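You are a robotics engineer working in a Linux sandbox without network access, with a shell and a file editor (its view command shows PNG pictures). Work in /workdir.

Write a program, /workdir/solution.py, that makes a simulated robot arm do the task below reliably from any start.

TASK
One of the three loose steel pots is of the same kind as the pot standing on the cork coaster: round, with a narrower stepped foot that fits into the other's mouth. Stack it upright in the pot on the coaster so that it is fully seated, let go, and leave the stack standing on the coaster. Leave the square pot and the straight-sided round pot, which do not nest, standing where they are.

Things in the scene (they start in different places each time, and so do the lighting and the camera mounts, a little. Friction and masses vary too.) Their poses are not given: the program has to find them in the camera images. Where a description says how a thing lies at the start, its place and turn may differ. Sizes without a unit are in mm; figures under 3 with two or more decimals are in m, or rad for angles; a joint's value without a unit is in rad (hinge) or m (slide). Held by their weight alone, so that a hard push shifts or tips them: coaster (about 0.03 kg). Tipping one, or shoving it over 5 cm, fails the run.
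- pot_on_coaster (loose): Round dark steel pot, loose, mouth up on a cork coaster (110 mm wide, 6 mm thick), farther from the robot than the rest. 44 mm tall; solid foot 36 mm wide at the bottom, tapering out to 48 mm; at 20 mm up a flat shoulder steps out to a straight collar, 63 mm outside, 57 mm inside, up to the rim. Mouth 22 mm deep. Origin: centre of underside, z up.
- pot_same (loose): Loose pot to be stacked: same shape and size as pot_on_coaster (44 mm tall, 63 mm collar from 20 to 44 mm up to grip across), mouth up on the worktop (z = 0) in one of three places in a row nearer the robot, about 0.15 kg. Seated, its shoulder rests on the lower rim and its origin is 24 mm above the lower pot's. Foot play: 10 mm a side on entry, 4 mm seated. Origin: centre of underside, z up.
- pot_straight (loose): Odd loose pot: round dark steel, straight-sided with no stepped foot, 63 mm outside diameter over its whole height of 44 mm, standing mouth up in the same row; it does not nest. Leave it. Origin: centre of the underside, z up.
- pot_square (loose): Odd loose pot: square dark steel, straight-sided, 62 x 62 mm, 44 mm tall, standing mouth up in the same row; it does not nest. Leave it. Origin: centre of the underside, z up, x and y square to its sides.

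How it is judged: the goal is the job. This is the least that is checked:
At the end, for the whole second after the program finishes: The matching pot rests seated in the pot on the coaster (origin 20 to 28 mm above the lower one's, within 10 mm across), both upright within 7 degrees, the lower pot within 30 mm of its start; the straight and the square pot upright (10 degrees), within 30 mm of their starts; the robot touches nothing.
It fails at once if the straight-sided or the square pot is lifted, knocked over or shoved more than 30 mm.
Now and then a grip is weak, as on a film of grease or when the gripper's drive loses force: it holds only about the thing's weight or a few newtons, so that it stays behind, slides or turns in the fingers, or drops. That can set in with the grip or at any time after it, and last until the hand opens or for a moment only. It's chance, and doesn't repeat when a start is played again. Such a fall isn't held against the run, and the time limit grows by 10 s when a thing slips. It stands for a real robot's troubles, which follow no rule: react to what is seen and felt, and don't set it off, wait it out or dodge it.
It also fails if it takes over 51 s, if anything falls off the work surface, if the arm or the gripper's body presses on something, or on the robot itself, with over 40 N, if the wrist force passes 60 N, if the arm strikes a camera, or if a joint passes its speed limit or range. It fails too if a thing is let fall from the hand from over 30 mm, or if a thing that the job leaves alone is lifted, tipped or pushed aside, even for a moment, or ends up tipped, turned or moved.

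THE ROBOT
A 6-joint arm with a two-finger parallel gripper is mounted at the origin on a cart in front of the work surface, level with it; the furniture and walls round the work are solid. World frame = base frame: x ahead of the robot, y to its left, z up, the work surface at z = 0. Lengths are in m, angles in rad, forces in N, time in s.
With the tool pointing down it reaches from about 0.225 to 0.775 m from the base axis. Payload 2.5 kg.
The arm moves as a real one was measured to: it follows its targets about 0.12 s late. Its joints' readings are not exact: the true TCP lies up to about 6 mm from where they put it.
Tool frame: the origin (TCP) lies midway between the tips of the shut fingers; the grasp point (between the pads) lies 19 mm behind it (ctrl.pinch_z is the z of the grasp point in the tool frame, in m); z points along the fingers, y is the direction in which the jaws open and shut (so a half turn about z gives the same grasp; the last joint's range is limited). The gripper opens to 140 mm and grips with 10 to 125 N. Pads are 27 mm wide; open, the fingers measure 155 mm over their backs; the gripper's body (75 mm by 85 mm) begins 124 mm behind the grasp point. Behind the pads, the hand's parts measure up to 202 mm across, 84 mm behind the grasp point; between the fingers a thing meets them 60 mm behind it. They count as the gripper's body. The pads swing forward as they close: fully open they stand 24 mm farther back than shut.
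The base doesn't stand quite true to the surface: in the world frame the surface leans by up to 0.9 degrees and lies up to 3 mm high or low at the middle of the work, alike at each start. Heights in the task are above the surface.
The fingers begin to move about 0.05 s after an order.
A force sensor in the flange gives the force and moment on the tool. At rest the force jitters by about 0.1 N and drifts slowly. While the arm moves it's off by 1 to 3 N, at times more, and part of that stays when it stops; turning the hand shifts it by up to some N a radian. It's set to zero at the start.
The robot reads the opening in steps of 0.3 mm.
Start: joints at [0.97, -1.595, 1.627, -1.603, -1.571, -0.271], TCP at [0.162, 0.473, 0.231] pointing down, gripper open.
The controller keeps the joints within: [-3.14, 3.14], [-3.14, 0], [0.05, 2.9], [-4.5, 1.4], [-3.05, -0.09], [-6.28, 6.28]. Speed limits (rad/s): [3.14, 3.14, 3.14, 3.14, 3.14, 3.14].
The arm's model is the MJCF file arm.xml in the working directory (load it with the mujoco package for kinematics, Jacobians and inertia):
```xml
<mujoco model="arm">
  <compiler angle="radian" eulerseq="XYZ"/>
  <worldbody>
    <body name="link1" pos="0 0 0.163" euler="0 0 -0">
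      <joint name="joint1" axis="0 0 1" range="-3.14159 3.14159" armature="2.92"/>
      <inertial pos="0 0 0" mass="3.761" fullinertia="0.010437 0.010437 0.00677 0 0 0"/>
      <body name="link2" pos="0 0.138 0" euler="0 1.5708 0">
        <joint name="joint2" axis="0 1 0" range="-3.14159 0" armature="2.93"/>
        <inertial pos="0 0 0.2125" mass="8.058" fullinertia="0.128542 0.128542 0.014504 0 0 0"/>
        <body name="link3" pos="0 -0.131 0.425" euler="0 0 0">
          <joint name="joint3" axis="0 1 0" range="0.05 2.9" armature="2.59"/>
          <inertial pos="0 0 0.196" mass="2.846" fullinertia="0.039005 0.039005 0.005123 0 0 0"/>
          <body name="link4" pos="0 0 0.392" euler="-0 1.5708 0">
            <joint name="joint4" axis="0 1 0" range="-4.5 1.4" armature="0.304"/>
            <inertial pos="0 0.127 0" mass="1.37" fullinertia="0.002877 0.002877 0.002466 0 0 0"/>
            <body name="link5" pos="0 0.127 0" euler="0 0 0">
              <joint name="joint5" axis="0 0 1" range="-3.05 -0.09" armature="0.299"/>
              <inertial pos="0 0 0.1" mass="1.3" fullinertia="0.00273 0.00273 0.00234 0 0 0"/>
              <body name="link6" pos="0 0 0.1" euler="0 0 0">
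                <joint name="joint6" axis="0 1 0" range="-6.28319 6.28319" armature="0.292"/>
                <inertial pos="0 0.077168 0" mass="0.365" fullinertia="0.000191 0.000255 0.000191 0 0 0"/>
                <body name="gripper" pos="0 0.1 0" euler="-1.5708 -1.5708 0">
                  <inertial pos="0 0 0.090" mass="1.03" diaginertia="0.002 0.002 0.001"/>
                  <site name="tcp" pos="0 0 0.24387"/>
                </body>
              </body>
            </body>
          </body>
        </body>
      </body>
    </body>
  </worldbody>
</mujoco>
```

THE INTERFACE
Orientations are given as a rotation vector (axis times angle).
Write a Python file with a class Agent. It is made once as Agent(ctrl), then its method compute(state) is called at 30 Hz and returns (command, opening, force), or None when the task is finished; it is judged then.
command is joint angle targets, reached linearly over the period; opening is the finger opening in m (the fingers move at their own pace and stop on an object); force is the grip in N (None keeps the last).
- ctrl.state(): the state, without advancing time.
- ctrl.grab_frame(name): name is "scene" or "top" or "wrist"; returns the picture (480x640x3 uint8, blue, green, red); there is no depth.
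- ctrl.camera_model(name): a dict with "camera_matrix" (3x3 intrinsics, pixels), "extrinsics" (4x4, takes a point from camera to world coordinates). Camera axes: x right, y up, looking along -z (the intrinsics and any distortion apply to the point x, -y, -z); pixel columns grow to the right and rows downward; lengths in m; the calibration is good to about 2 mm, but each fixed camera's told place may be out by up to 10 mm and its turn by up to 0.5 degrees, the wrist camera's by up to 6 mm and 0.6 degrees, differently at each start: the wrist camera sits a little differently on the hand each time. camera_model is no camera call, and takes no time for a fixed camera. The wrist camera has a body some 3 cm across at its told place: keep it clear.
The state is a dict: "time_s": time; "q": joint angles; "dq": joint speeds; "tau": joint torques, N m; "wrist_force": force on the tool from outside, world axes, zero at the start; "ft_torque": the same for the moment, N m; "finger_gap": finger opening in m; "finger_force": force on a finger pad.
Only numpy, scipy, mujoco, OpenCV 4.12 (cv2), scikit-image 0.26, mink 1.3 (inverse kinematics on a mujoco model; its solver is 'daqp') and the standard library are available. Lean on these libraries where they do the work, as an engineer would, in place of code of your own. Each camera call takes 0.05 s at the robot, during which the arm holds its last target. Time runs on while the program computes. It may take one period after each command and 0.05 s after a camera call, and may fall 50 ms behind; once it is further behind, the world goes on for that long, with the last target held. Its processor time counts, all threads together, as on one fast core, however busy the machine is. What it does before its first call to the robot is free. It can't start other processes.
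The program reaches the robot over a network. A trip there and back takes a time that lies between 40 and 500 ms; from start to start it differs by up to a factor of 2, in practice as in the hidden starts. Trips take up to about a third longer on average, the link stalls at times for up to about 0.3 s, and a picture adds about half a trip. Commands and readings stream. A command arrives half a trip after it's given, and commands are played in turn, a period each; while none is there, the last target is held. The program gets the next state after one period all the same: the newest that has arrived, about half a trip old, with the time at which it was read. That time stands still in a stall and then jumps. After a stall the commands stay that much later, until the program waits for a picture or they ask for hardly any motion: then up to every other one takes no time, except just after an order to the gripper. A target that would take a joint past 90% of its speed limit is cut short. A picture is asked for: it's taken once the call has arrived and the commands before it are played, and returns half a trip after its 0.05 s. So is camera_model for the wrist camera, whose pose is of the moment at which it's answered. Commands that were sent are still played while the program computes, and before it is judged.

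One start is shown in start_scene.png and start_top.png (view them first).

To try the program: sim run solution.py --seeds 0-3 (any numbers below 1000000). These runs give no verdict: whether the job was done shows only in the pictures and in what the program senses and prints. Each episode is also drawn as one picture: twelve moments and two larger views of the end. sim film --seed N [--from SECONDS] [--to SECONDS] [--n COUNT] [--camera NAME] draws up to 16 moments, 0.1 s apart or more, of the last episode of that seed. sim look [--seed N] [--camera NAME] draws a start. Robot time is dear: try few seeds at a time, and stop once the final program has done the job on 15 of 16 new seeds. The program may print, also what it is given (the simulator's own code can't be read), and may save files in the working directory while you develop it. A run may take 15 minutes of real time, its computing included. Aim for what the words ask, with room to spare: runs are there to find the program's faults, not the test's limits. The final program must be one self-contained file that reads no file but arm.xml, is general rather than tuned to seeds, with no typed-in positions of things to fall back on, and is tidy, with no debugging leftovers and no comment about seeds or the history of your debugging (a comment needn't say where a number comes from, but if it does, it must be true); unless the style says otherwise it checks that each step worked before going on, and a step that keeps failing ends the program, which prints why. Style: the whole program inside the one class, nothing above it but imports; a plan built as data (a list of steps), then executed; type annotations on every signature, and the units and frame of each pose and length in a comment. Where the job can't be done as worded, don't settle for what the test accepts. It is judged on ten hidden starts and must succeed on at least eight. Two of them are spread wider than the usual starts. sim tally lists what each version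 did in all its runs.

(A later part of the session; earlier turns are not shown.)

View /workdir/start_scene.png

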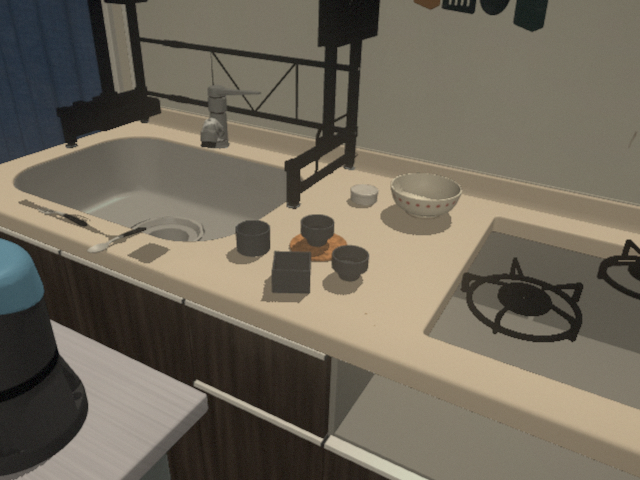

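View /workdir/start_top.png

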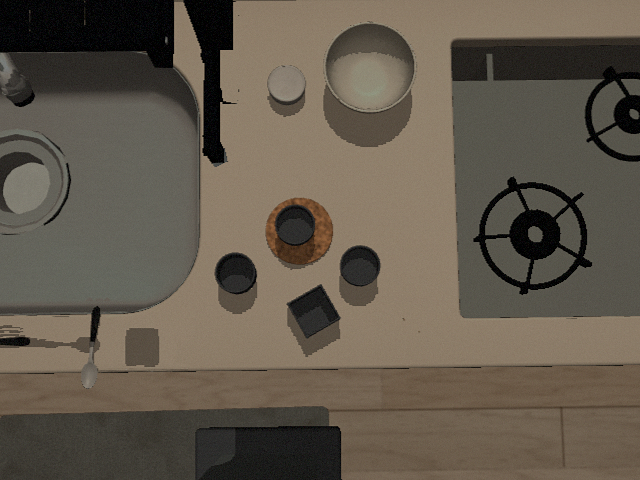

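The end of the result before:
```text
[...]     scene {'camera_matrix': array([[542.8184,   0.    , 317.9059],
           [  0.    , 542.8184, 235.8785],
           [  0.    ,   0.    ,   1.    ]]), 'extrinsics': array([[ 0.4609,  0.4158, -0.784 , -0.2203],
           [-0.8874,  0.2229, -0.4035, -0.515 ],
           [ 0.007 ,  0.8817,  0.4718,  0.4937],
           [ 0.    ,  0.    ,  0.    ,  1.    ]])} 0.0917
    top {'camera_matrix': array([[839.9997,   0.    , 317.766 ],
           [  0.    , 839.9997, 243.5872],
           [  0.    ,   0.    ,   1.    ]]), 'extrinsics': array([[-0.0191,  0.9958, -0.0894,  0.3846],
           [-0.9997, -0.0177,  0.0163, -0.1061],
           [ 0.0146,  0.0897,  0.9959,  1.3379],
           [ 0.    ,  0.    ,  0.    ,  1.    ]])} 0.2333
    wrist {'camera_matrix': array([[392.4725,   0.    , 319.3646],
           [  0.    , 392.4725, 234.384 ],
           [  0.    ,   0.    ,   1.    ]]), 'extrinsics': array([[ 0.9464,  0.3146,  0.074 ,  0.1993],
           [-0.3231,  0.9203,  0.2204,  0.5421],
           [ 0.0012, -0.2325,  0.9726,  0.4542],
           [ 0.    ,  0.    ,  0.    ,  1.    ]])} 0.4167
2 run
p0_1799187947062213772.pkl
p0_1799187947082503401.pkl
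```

```bash
cd /workdir; cat > dev/k.py <<'E'
import numpy as np,mujoco,pickle,glob,cv2
np.set_printoptions(precision=4,suppress=True,linewidth=150)
m=mujoco.MjModel.from_xml_path('/workdir/arm.xml');d=mujoco.MjData(m)
def fk(q):
    d.qpos[:]=q;mujoco.mj_kinematics(m,d);T=np.eye(4);T[:3,:3]=d.site_xmat[0].reshape(3,3);T[:3,3]=d.site_xpos[0];return T
def bp(cam,uv,z):
    K=cam['camera_matrix'];E=cam['extrinsics'];r=E[:3,:3]@(np.linalg.solve(K,[*uv,1])*[1,-1,-1]);return E[:3,3]+r*(z-E[2,3])/r[2]
E
cd dev; python -c "
from k import *
D=pickle.load(open(sorted(glob.glob('p0_*'))[0],'rb'))
T=fk(D['st']['q']);print(T);print(np.linalg.inv(T)@D['wrist'][1]['extrinsics'])
for n,uv,z in [('a',(258,267),.044),('sq',(320,281),.044),('b',(399,312),.044),('c',(381,205),.05),('rackfoot',(222,160),0.0),('bowl',(403,72),.06),('sinkedge',(205,230),0),('hob',(465,320),0),('front',(320,373),0),('cup',(288,87),.03)]: print(n,bp(D['top'][1],uv,z))
for uv in [(278,200),(335,160)]: print(bp(D['scene'][1],uv,0))
for z in (.1,.2,.3,.4): print(bp(D['scene'][1],(320,38),z),bp(D['scene'][1],(275,155),z))
im=D['scene'][0];cv2.imwrite('../a.png',cv2.resize(im[180:320,220:420],None,fx=6,fy=6,interpolation=cv2.INTER_CUBIC))
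im=D['top'][0];cv2.imwrite('../b.png',cv2.resize(im[150:350,200:450],None,fx=5,fy=5,interpolation=cv2.INTER_CUBIC))
"
```

View /workdir/a.png

View /workdir/b.png

```text
[[ 0.3239  0.9461  0.      0.1619]
 [ 0.9461 -0.3239 -0.      0.4731]
 [-0.      0.     -1.      0.2312]
 [ 0.      0.      0.      1.    ]]
[[ 0.0008  0.9726  0.2325  0.0774]
 [ 1.     -0.0004 -0.0014  0.013 ]
 [-0.0012  0.2325 -0.9726 -0.223 ]
 [ 0.      0.      0.      1.    ]]
a [ 0.4662 -0.0345  0.044 ]
sq [ 0.4428 -0.1296  0.044 ]
b [ 0.3929 -0.2501  0.044 ]
c [ 0.5584 -0.2262  0.05  ]
rackfoot [0.6427 0.0237 0.    ]
bowl [ 0.7654 -0.265   0.06  ]
sinkedge [0.5297 0.0518 0.    ]
hob [ 0.3785 -0.3598  0.    ]
front [ 0.2997 -0.1276  0.    ]
cup [ 0.7527 -0.085   0.03  ]
[0.707  0.0616 0.    ]
[0.994  0.0616 0.    ]
[2.235  0.7458 0.1   ] [0.7145 0.0704 0.1   ]
[1.6114 0.4256 0.2   ] [ 0.4771 -0.0783  0.2   ]
[0.9878 0.1054 0.3   ] [ 0.2397 -0.227   0.3   ]
[ 0.3642 -0.2148  0.4   ] [ 0.0022 -0.3756  0.4   ]
```

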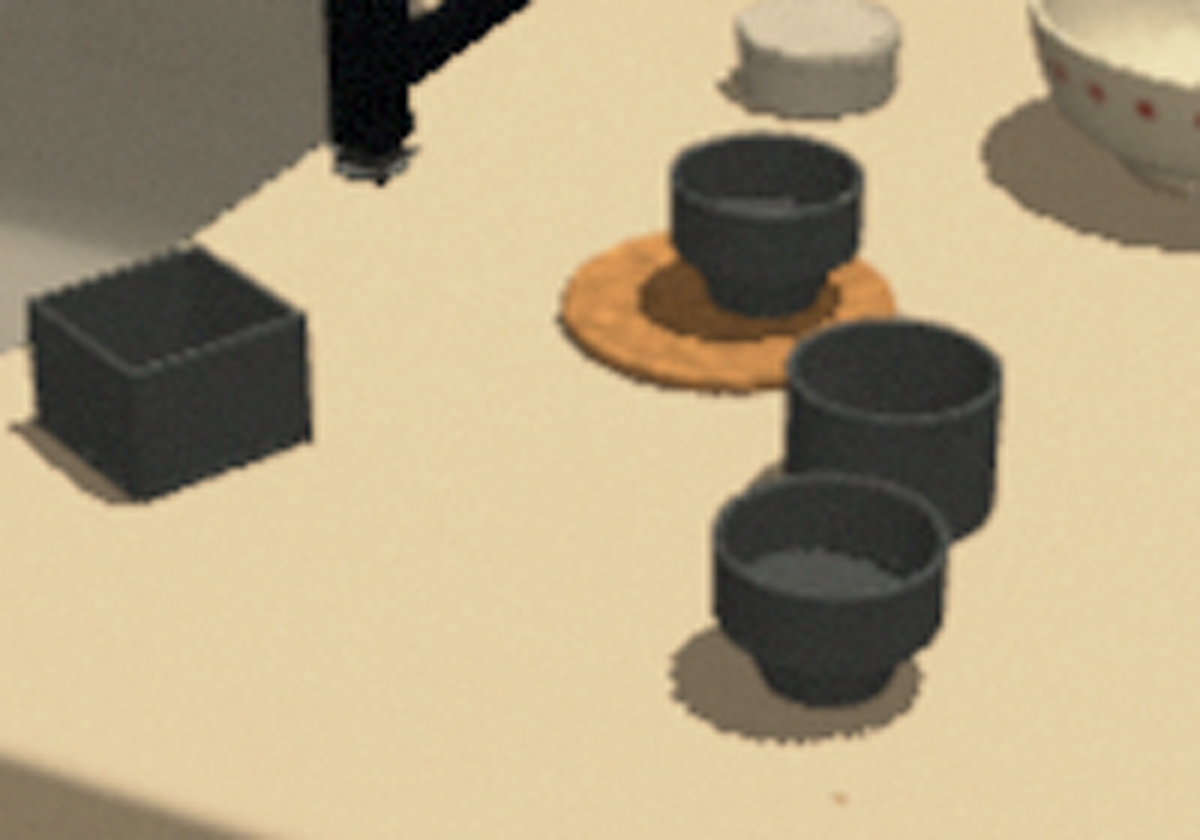

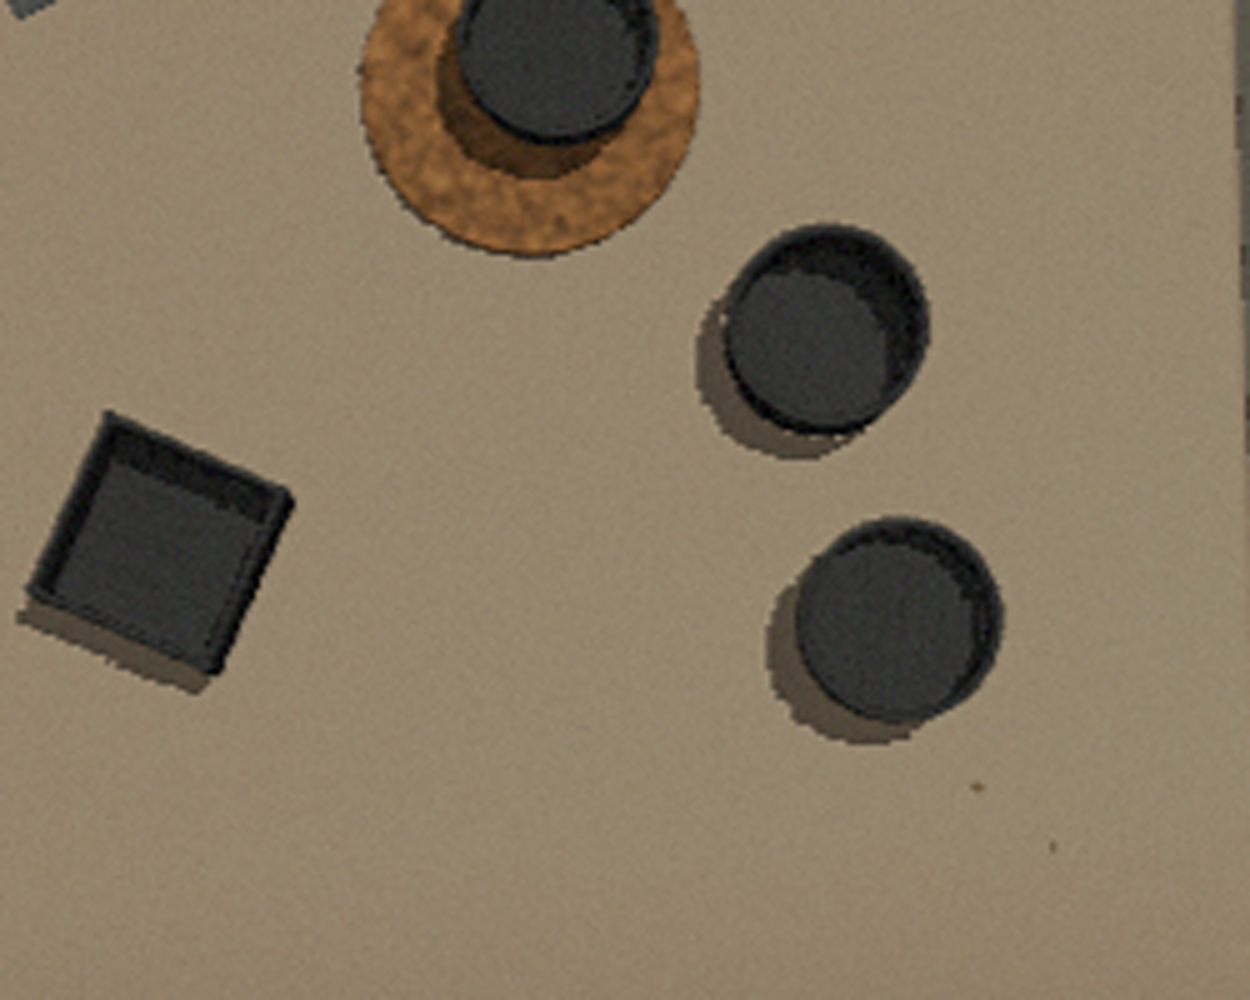

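```bash
cd /workdir/dev; python -c "
from k import *
o=[]
for f in sorted(glob.glob('p0_*')):
  D=pickle.load(open(f,'rb'))
  im,c=D['wrist'];T=fk(D['st']['q']);X=np.linalg.inv(c['extrinsics'])@T
  big=cv2.resize((255*(im/255.)**.5).astype('uint8'),None,fx=5,fy=5,interpolation=cv2.INTER_CUBIC)
  for x in (-.0135,.0135):
    for y in (-.0775,-.07,.07,.0775):
      p=c['camera_matrix']@((X@[x,y,-.024,1])[:3]*[1,-1,-1]);p=p[:2]/p[2];print(x,y,p);cv2.circle(big,tuple(((p+.5)*5).astype(int)),3,(0,0,255),-1)
  o.append(np.hstack([big[1250:1800,400:1000],big[1250:1800,2000:2600]]))
cv2.imwrite('../a.png',np.vstack(o))
"; ls ../pics
```

View /workdir/a.png

```text
-0.0135 -0.0775 [153.2033 311.4166]
-0.0135 -0.07 [166.9298 311.419 ]
-0.0135 0.07 [422.9136 311.4635]
-0.0135 0.0775 [436.614  311.4659]
0.0135 -0.0775 [148.2334 264.2554]
0.0135 -0.07 [162.3739 264.2603]
0.0135 0.07 [426.0701 264.35  ]
0.0135 0.0775 [440.1829 264.3548]
-0.0135 -0.0775 [153.1921 311.4196]
-0.0135 -0.07 [166.9187 311.4219]
-0.0135 0.07 [422.9059 311.4636]
-0.0135 0.0775 [436.6064 311.4658]
0.0135 -0.0775 [148.2212 264.258 ]
0.0135 -0.07 [162.3618 264.2626]
0.0135 0.07 [426.0616 264.3494]
0.0135 0.0775 [440.1745 264.354 ]
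look_1.png
look_10.png
look_11.png
look_12.png
look_13.png
look_2.png
look_3.png
look_4.png
look_5.png
look_6.png
look_7.png
look_8.png
look_9.png
```

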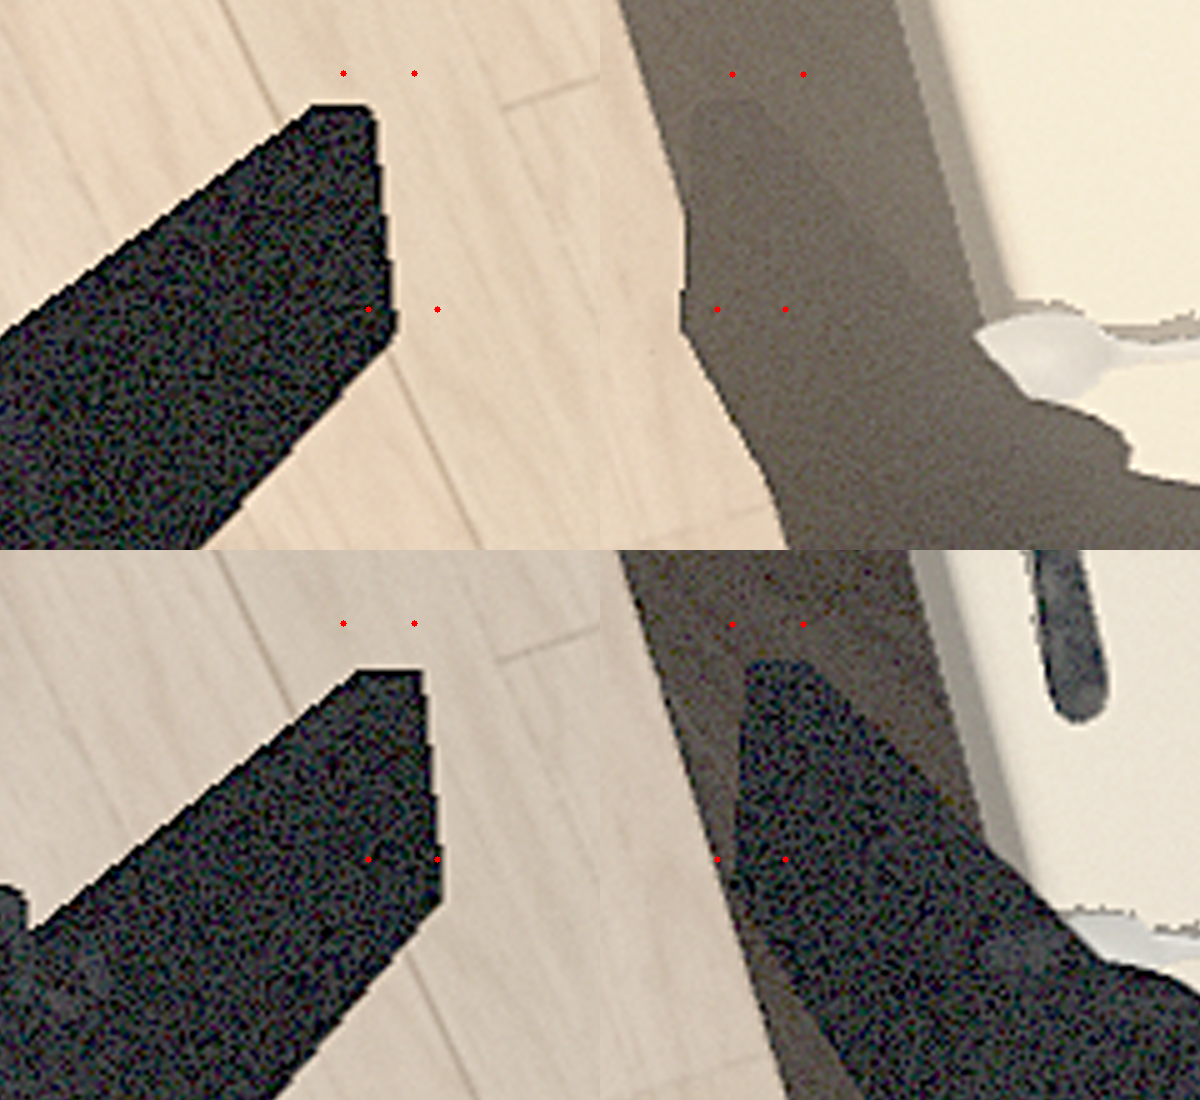

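```bash
cd /workdir; mkdir -p dev/look; for s in $(seq 0 35); do for c in scene top; do f=$(sim look --seed $s --camera $c | cut -d' ' -f2); mv $f dev/look/${c}_$s.png; done; done; python -c "
import cv2,numpy as np
im=[cv2.imread(f'dev/look/top_{i}.png')[60:380,170:490] for i in range(6,36)]
cv2.imwrite('a.png',np.vstack([np.hstack(im[i:i+6]) for i in range(0,30,6)]))
im=[cv2.imread(f'dev/look/scene_{i}.png')[140:340,160:480] for i in range(6,36)]
cv2.imwrite('b.png',np.vstack([np.hstack(im[i:i+6]) for i in range(0,30,6)]))
"; sim tally
```

View /workdir/a.png

View /workdir/b.png

```text
version 1, probe0.py: 2 runs, on seeds 0-1; peak wrist force 0 N, highest fall 0 mm, largest shift of a thing to be left alone 0 mm
The program as it stands hasn't run.
```

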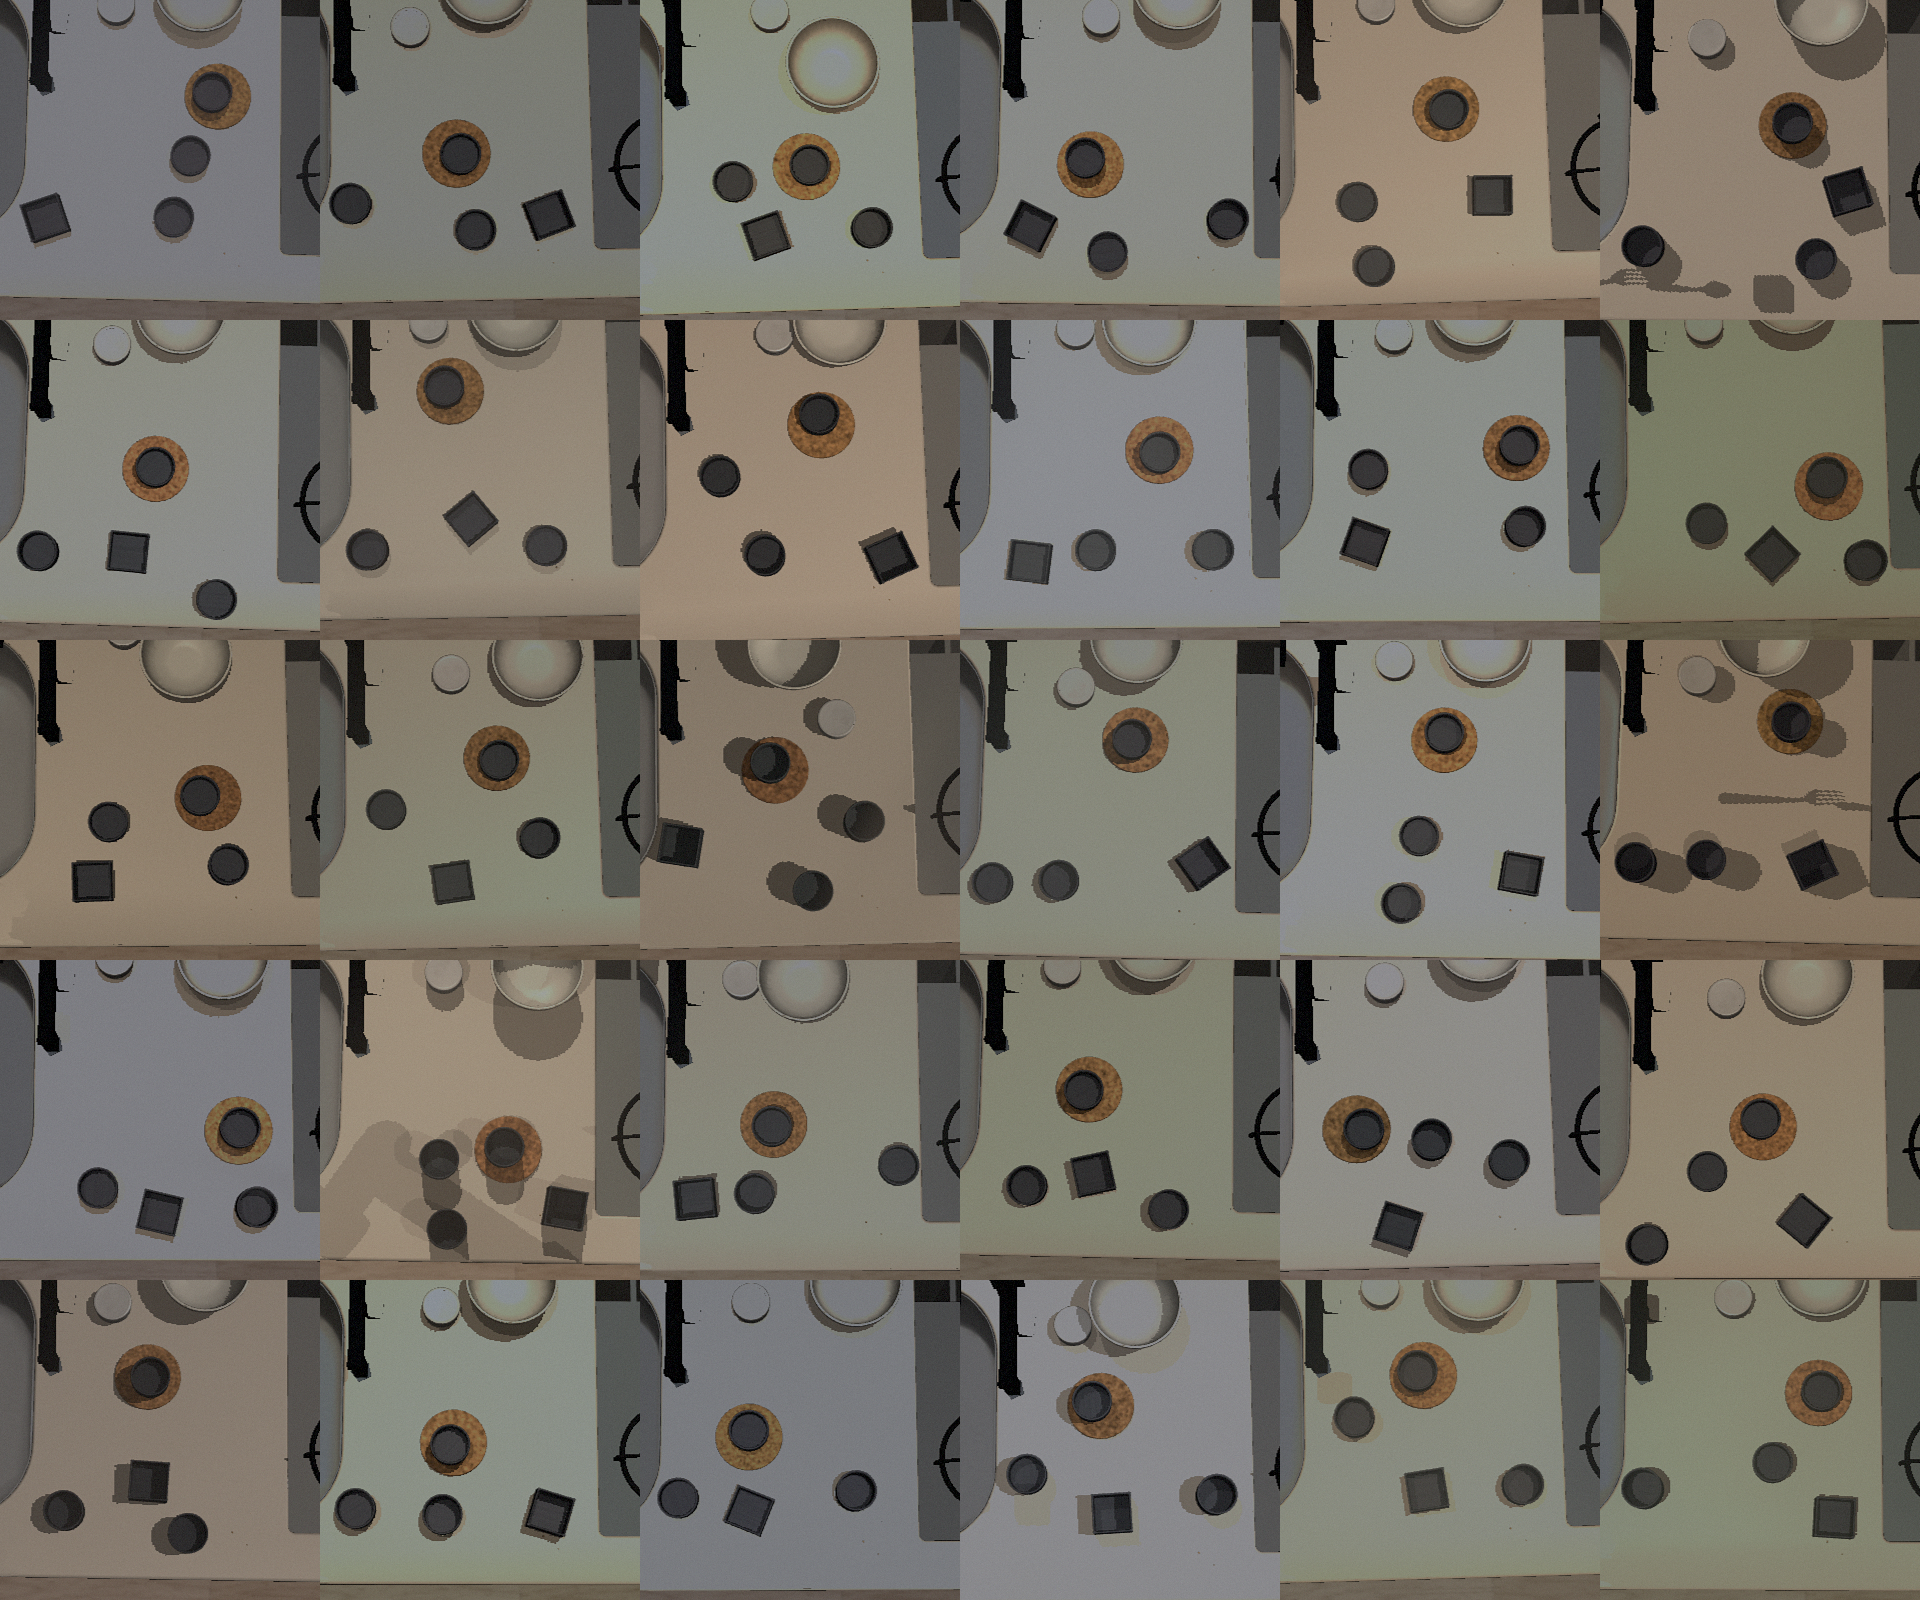

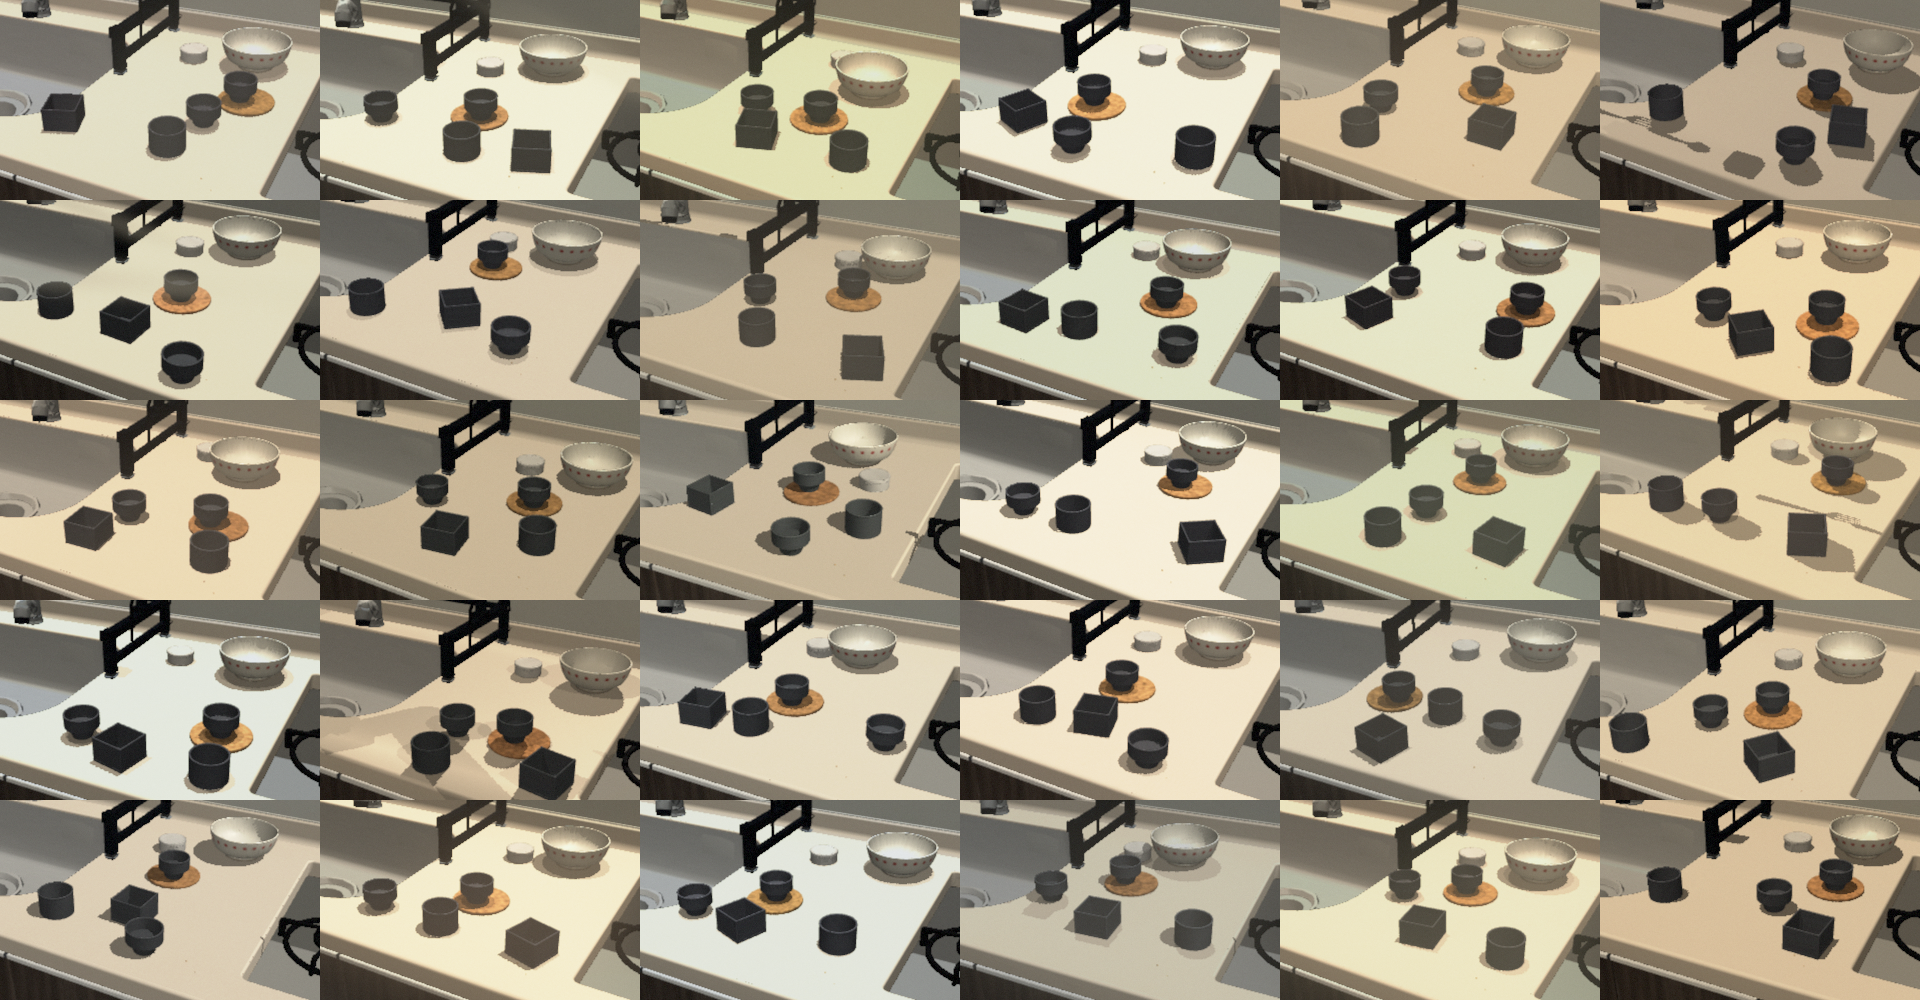

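```bash
cd /workdir; cat > dev/top.py <<'E'
from k import *
import time
from skimage.feature import peak_local_max
D=pickle.load(open(sorted(glob.glob('p0_*'))[1],'rb'))
cam=D['top'][1]
def proj(c,P):
    E=c['extrinsics'];p=((P-E[:3,3])@E[:3,:3]*[1,-1,-1])@c['camera_matrix'].T;return p[...,:2]/p[...,2:]
def edges(im):
    g=cv2.GaussianBlur(im.astype('f').mean(2),(0,0),.8)
    G=np.dstack([cv2.Sobel(g,-1,1,0),cv2.Sobel(g,-1,0,1)])/8
    return G/np.sqrt((G**2).sum(2,keepdims=True)+3.**2)
def kern(poly):
    m=np.zeros((81*4,81*4),'uint8');cv2.fillPoly(m,[np.round(((poly+40)*4+1.5)*16).astype('int32')],255,shift=4)
    m=cv2.resize(m,(81,81),interpolation=cv2.INTER_AREA).astype('f')
    G=-np.dstack([cv2.Sobel(m,-1,1,0),cv2.Sobel(m,-1,0,1)]);return G/np.linalg.norm(G,axis=2).sum()
def corr(G,K): return sum(cv2.filter2D(G[...,i],-1,K[...,i]) for i in (0,1))
a=np.linspace(0,2*np.pi,48,endpoint=False);sc=840/1.305
for s in range(36):
    im=cv2.imread(f'look/top_{s}.png');t=time.time();G=edges(im)
    R=corr(G,kern(np.c_[np.cos(a),np.sin(a)]*.0315*sc))
    S=np.max([corr(G,kern(np.c_[np.cos(a[::12]+b),np.sin(a[::12]+b)]*.031*2**.5*sc)) for b in np.radians(np.arange(0,90,6))],0)
    pr=peak_local_max(R,20,num_peaks=5);ps=peak_local_max(S*(S>cv2.dilate(R,np.ones((15,15)))),20,num_peaks=3)
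    print(s,R[tuple(pr.T)].round(2),pr[3],S[tuple(ps.T)].round(2),ps[1],round(time.time()-t,2))
E
cd dev; python top.py
```

```text
0 [0.97 0.95 0.76 0.66 0.63] [ 86 288] [0.94 0.73 0.65] [ 63 480] 0.37
1 [0.96 0.94 0.89 0.64 0.63] [ 42 461] [0.9  0.8  0.68] [ 42 461] 0.36
2 [0.96 0.95 0.76 0.66 0.63] [ 51 463] [0.96 0.85 0.68] [ 51 463] 0.35
3 [0.98 0.97 0.94 0.66 0.56] [ 51 470] [0.97 0.83 0.67] [ 51 471] 0.35
4 [0.98 0.96 0.94 0.65 0.65] [ 85 269] [0.98 0.8  0.68] [ 66 460] 0.34
5 [0.98 0.98 0.94 0.76 0.63] [ 79 293] [0.97 0.75 0.67] [ 61 464] 0.35
6 [0.98 0.98 0.91 0.72 0.65] [ 65 286] [0.94 0.87 0.65] [ 56 470] 0.35
7 [0.98 0.95 0.89 0.6  0.56] [ 45 453] [0.95 0.69 0.67] [ 45 454] 0.36
8 [0.98 0.98 0.95 0.73 0.58] [ 72 299] [0.96 0.69 0.66] [ 61 459] 0.36
9 [0.97 0.97 0.92 0.75 0.6 ] [ 76 311] [0.96 0.83 0.64] [ 61 481] 0.36
10 [0.98 0.97 0.87 0.82 0.77] [107 611] [0.95 0.75 0.67] [ 54 449] 0.35
11 [0.97 0.95 0.88 0.73 0.63] [354 344] [0.92 0.72 0.64] [ 72 475] 0.36
12 [0.98 0.98 0.95 0.76 0.68] [ 84 282] [0.97 0.82 0.67] [ 66 469] 0.36
13 [0.96 0.96 0.91 0.69 0.63] [ 62 278] [0.97 0.86 0.65] [ 42 473] 0.34
14 [0.98 0.97 0.85 0.64 0.59] [ 74 304] [0.88 0.83 0.63] [ 64 467] 0.35
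15 [0.97 0.96 0.88 0.56 0.54] [ 55 474] [0.95 0.81 0.62] [ 55 475] 0.34
16 [0.98 0.97 0.94 0.76 0.62] [ 73 284] [0.96 0.8  0.68] [ 56 473] 0.34
17 [0.95 0.9  0.85 0.59 0.57] [ 44 469] [0.95 0.76 0.66] [ 44 470] 0.35
18 [0.98 0.98 0.94 0.8  0.59] [ 49 293] [0.97 0.83 0.65] [ 61 473] 0.35
19 [0.98 0.97 0.92 0.76 0.65] [ 94 300] [0.98 0.83 0.66] [ 60 462] 0.35
20 [0.94 0.93 0.65 0.61 0.61] [301 317] [0.91 0.61 0.55] [ 53 500] 0.35
21 [0.96 0.95 0.84 0.68 0.5 ] [ 74 465] [0.93 0.82 0.67] [ 74 465] 0.35
22 [0.98 0.98 0.95 0.81 0.69] [ 80 284] [0.97 0.77 0.64] [ 72 473] 0.36
23 [0.97 0.96 0.87 0.62 0.6 ] [284 381] [0.93 0.74 0.65] [ 60 461] 0.35
24 [0.98 0.97 0.9  0.67 0.65] [ 49 478] [0.97 0.84 0.67] [ 49 479] 0.34
25 [0.96 0.95 0.85 0.59 0.53] [ 59 462] [0.95 0.67 0.66] [ 59 463] 0.34
26 [0.98 0.97 0.88 0.64 0.63] [ 79 271] [0.92 0.86 0.64] [ 63 466] 0.35
27 [0.97 0.97 0.88 0.73 0.65] [ 67 272] [0.94 0.81 0.67] [ 56 462] 0.34
28 [0.98 0.97 0.83 0.82 0.72] [107 618] [0.96 0.81 0.64] [ 55 453] 0.35
29 [0.99 0.96 0.95 0.81 0.69] [ 98 296] [0.98 0.82 0.66] [ 69 472] 0.34
30 [0.96 0.96 0.79 0.61 0.55] [ 82 282] [0.94 0.71 0.65] [ 57 476] 0.34
31 [0.97 0.95 0.82 0.56 0.53] [ 61 461] [0.95 0.69 0.67] [ 61 462] 0.35
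32 [0.98 0.97 0.95 0.73 0.64] [ 82 280] [0.98 0.72 0.65] [ 62 462] 0.35
33 [0.98 0.98 0.82 0.68 0.59] [ 71 477] [0.97 0.85 0.67] [ 71 477] 0.36
34 [0.95 0.95 0.88 0.68 0.6 ] [ 43 464] [0.96 0.84 0.67] [ 43 464] 0.36
35 [0.95 0.92 0.84 0.66 0.62] [ 78 304] [0.93 0.8  0.67] [ 61 468] 0.36
```

```bash
cd /workdir; cat > probe1.py <<'E'
import numpy as np, pickle, time, os, cv2, mujoco, mink
from skimage.feature import peak_local_max
def bp(cam,uv,z):
    K=cam['camera_matrix'];E=cam['extrinsics'];r=E[:3,:3]@(np.linalg.solve(K,[*uv,1])*[1,-1,-1]);return E[:3,3]+r*(z-E[2,3])/r[2]
def kern(poly):
    m=np.zeros((81*4,81*4),'uint8');cv2.fillPoly(m,[np.round(((poly+40)*4+1.5)*16).astype('int32')],255,shift=4)
    m=cv2.resize(m,(81,81),interpolation=cv2.INTER_AREA).astype('f')
    G=-np.dstack([cv2.Sobel(m,-1,1,0),cv2.Sobel(m,-1,0,1)]);return G/np.linalg.norm(G,axis=2).sum()
class Agent:
    def __init__(s,ctrl):
        s.c=ctrl;s.m=mujoco.MjModel.from_xml_path('arm.xml');s.cf=mink.Configuration(s.m);s.task=mink.FrameTask('tcp','site',1.,1.);s.g=s.run();s.op=.14;s.log=[]
    def compute(s,st):
        s.st=st;r=next(s.g,None);s.log.append((st,r));return r
    def move(s,p,yaw,v=.35):
        a=s.pose.copy();b=np.r_[p,yaw];n=int(30*max(.5,1.875*np.linalg.norm(b[:3]-a[:3])/v/1.5,abs(b[3]-a[3])*1.875/2))
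        for i in range(1,n+1):
            u=i/n;u=u**3*(10-15*u+6*u*u);s.pose=a+(b-a)*u;c,si=np.cos(s.pose[3]),np.sin(s.pose[3])
            s.task.set_target(mink.SE3.from_rotation_and_translation(mink.SO3.from_matrix(np.array([[c,si,0],[si,-c,0],[0,0,-1.]])),s.pose[:3]))
            for _ in range(3): s.cf.integrate_inplace(mink.solve_ik(s.cf,[s.task],1.,'daqp',damping=1e-8),1.)
            yield s.cf.q.copy(),s.op,30
        for i in range(15): yield s.cf.q.copy(),s.op,30
    def run(s):
        d={n:(s.c.grab_frame(n),s.c.camera_model(n)) for n in ('top','scene')};d['w']=[]
        s.cf.update(s.st['q']);T=s.cf.get_transform_frame_to_world('tcp','site').as_matrix();s.pose=np.r_[T[:3,3],np.arctan2(T[1,0],T[0,0])]
        im,cam=d['top'];g=cv2.GaussianBlur(im[...,2].astype('f'),(0,0),.8);G=np.dstack([cv2.Sobel(g,-1,1,0),cv2.Sobel(g,-1,0,1)])/8;G/=np.sqrt((G**2).sum(2,keepdims=True)+9)
        a=np.linspace(0,2*np.pi,48,endpoint=False);K=kern(np.c_[np.cos(a),np.sin(a)]*.0315*840/1.305)
        R=sum(cv2.filter2D(G[...,i],-1,K[...,i]) for i in (0,1));R[:,460:]=0;R[:125]=0
        P=sorted([bp(cam,p[::-1],.044) for p in peak_local_max(R,20,num_peaks=3)],key=lambda p:p[0]);print(P);d['P']=P
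        def snap(): d['w'].append((s.c.grab_frame('wrist'),s.c.camera_model('wrist'),s.c.state(),s.pose.copy()))
        for p,z,yaw,op in [(P[0],.16,-1.57,.14),(P[0],.08,-1.57,.14),(P[1],.08,-1.57,.14),(P[1],.08,-3.6,.10),(P[2],.085,-3.6,.14),(P[2],.085,-.8,.14)]:
            s.op=op
            yield from s.move([p[0],p[1],z],yaw);snap()
        d['log']=s.log
        pickle.dump(d,open(f'dev/p1_{int(P[0][0]*1e4)}.pkl','wb'))
E
sim run probe1.py --seeds 20,23,25; ls pics dev
```

```text
seed 20: ran (14.37 s, 0.05 s of it while the program computed)
  peaks (forces smoothed over 0.04 s; joint_speed as a share of its limit): {'wrist_N': 3.6, 'joint_speed': 0.64}
  printed:
    [array([ 0.41538448, -0.18882361,  0.044     ]), array([ 0.52155474, -0.27228298,  0.044     ]), array([ 0.61824733, -0.12461668,  0.044     ])]
seed 23: ran (15.0 s, 0.05 s of it while the program computed)
  peaks (forces smoothed over 0.04 s; joint_speed as a share of its limit): {'wrist_N': 2.53, 'joint_speed': 0.64}
  printed:
    [array([0.45166814, 0.02075596, 0.044     ]), array([ 0.46015273, -0.08881913,  0.044     ]), array([ 0.6836637 , -0.22033428,  0.044     ])]
seed 25: ran (14.29 s)
  peaks (forces smoothed over 0.04 s; joint_speed as a share of its limit): {'wrist_N': 2.53, 'joint_speed': 0.64}
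  printed:
    [array([ 0.37470298, -0.11302189,  0.044     ]), array([ 0.48359614, -0.09938059,  0.044     ]), array([ 0.50512535, -0.20115744,  0.044     ])]
seed 20 drawn, picture: /workdir/pics/film_5_20.png
seed 23 drawn, picture: /workdir/pics/film_5_23.png
seed 25 drawn, picture: /workdir/pics/film_5_25.png
3 run
dev:
k.py
look
p0_1799187947062213772.pkl
p0_1799187947082503401.pkl
p1_3747.pkl
p1_4153.pkl
p1_4516.pkl
top.py

pics:
film_5_20.png
film_5_23.png
film_5_25.png
look_1.png
look_10.png
look_11.png
look_12.png
look_13.png
look_2.png
look_3.png
look_4.png
look_5.png
look_6.png
look_7.png
look_8.png
look_9.png
```

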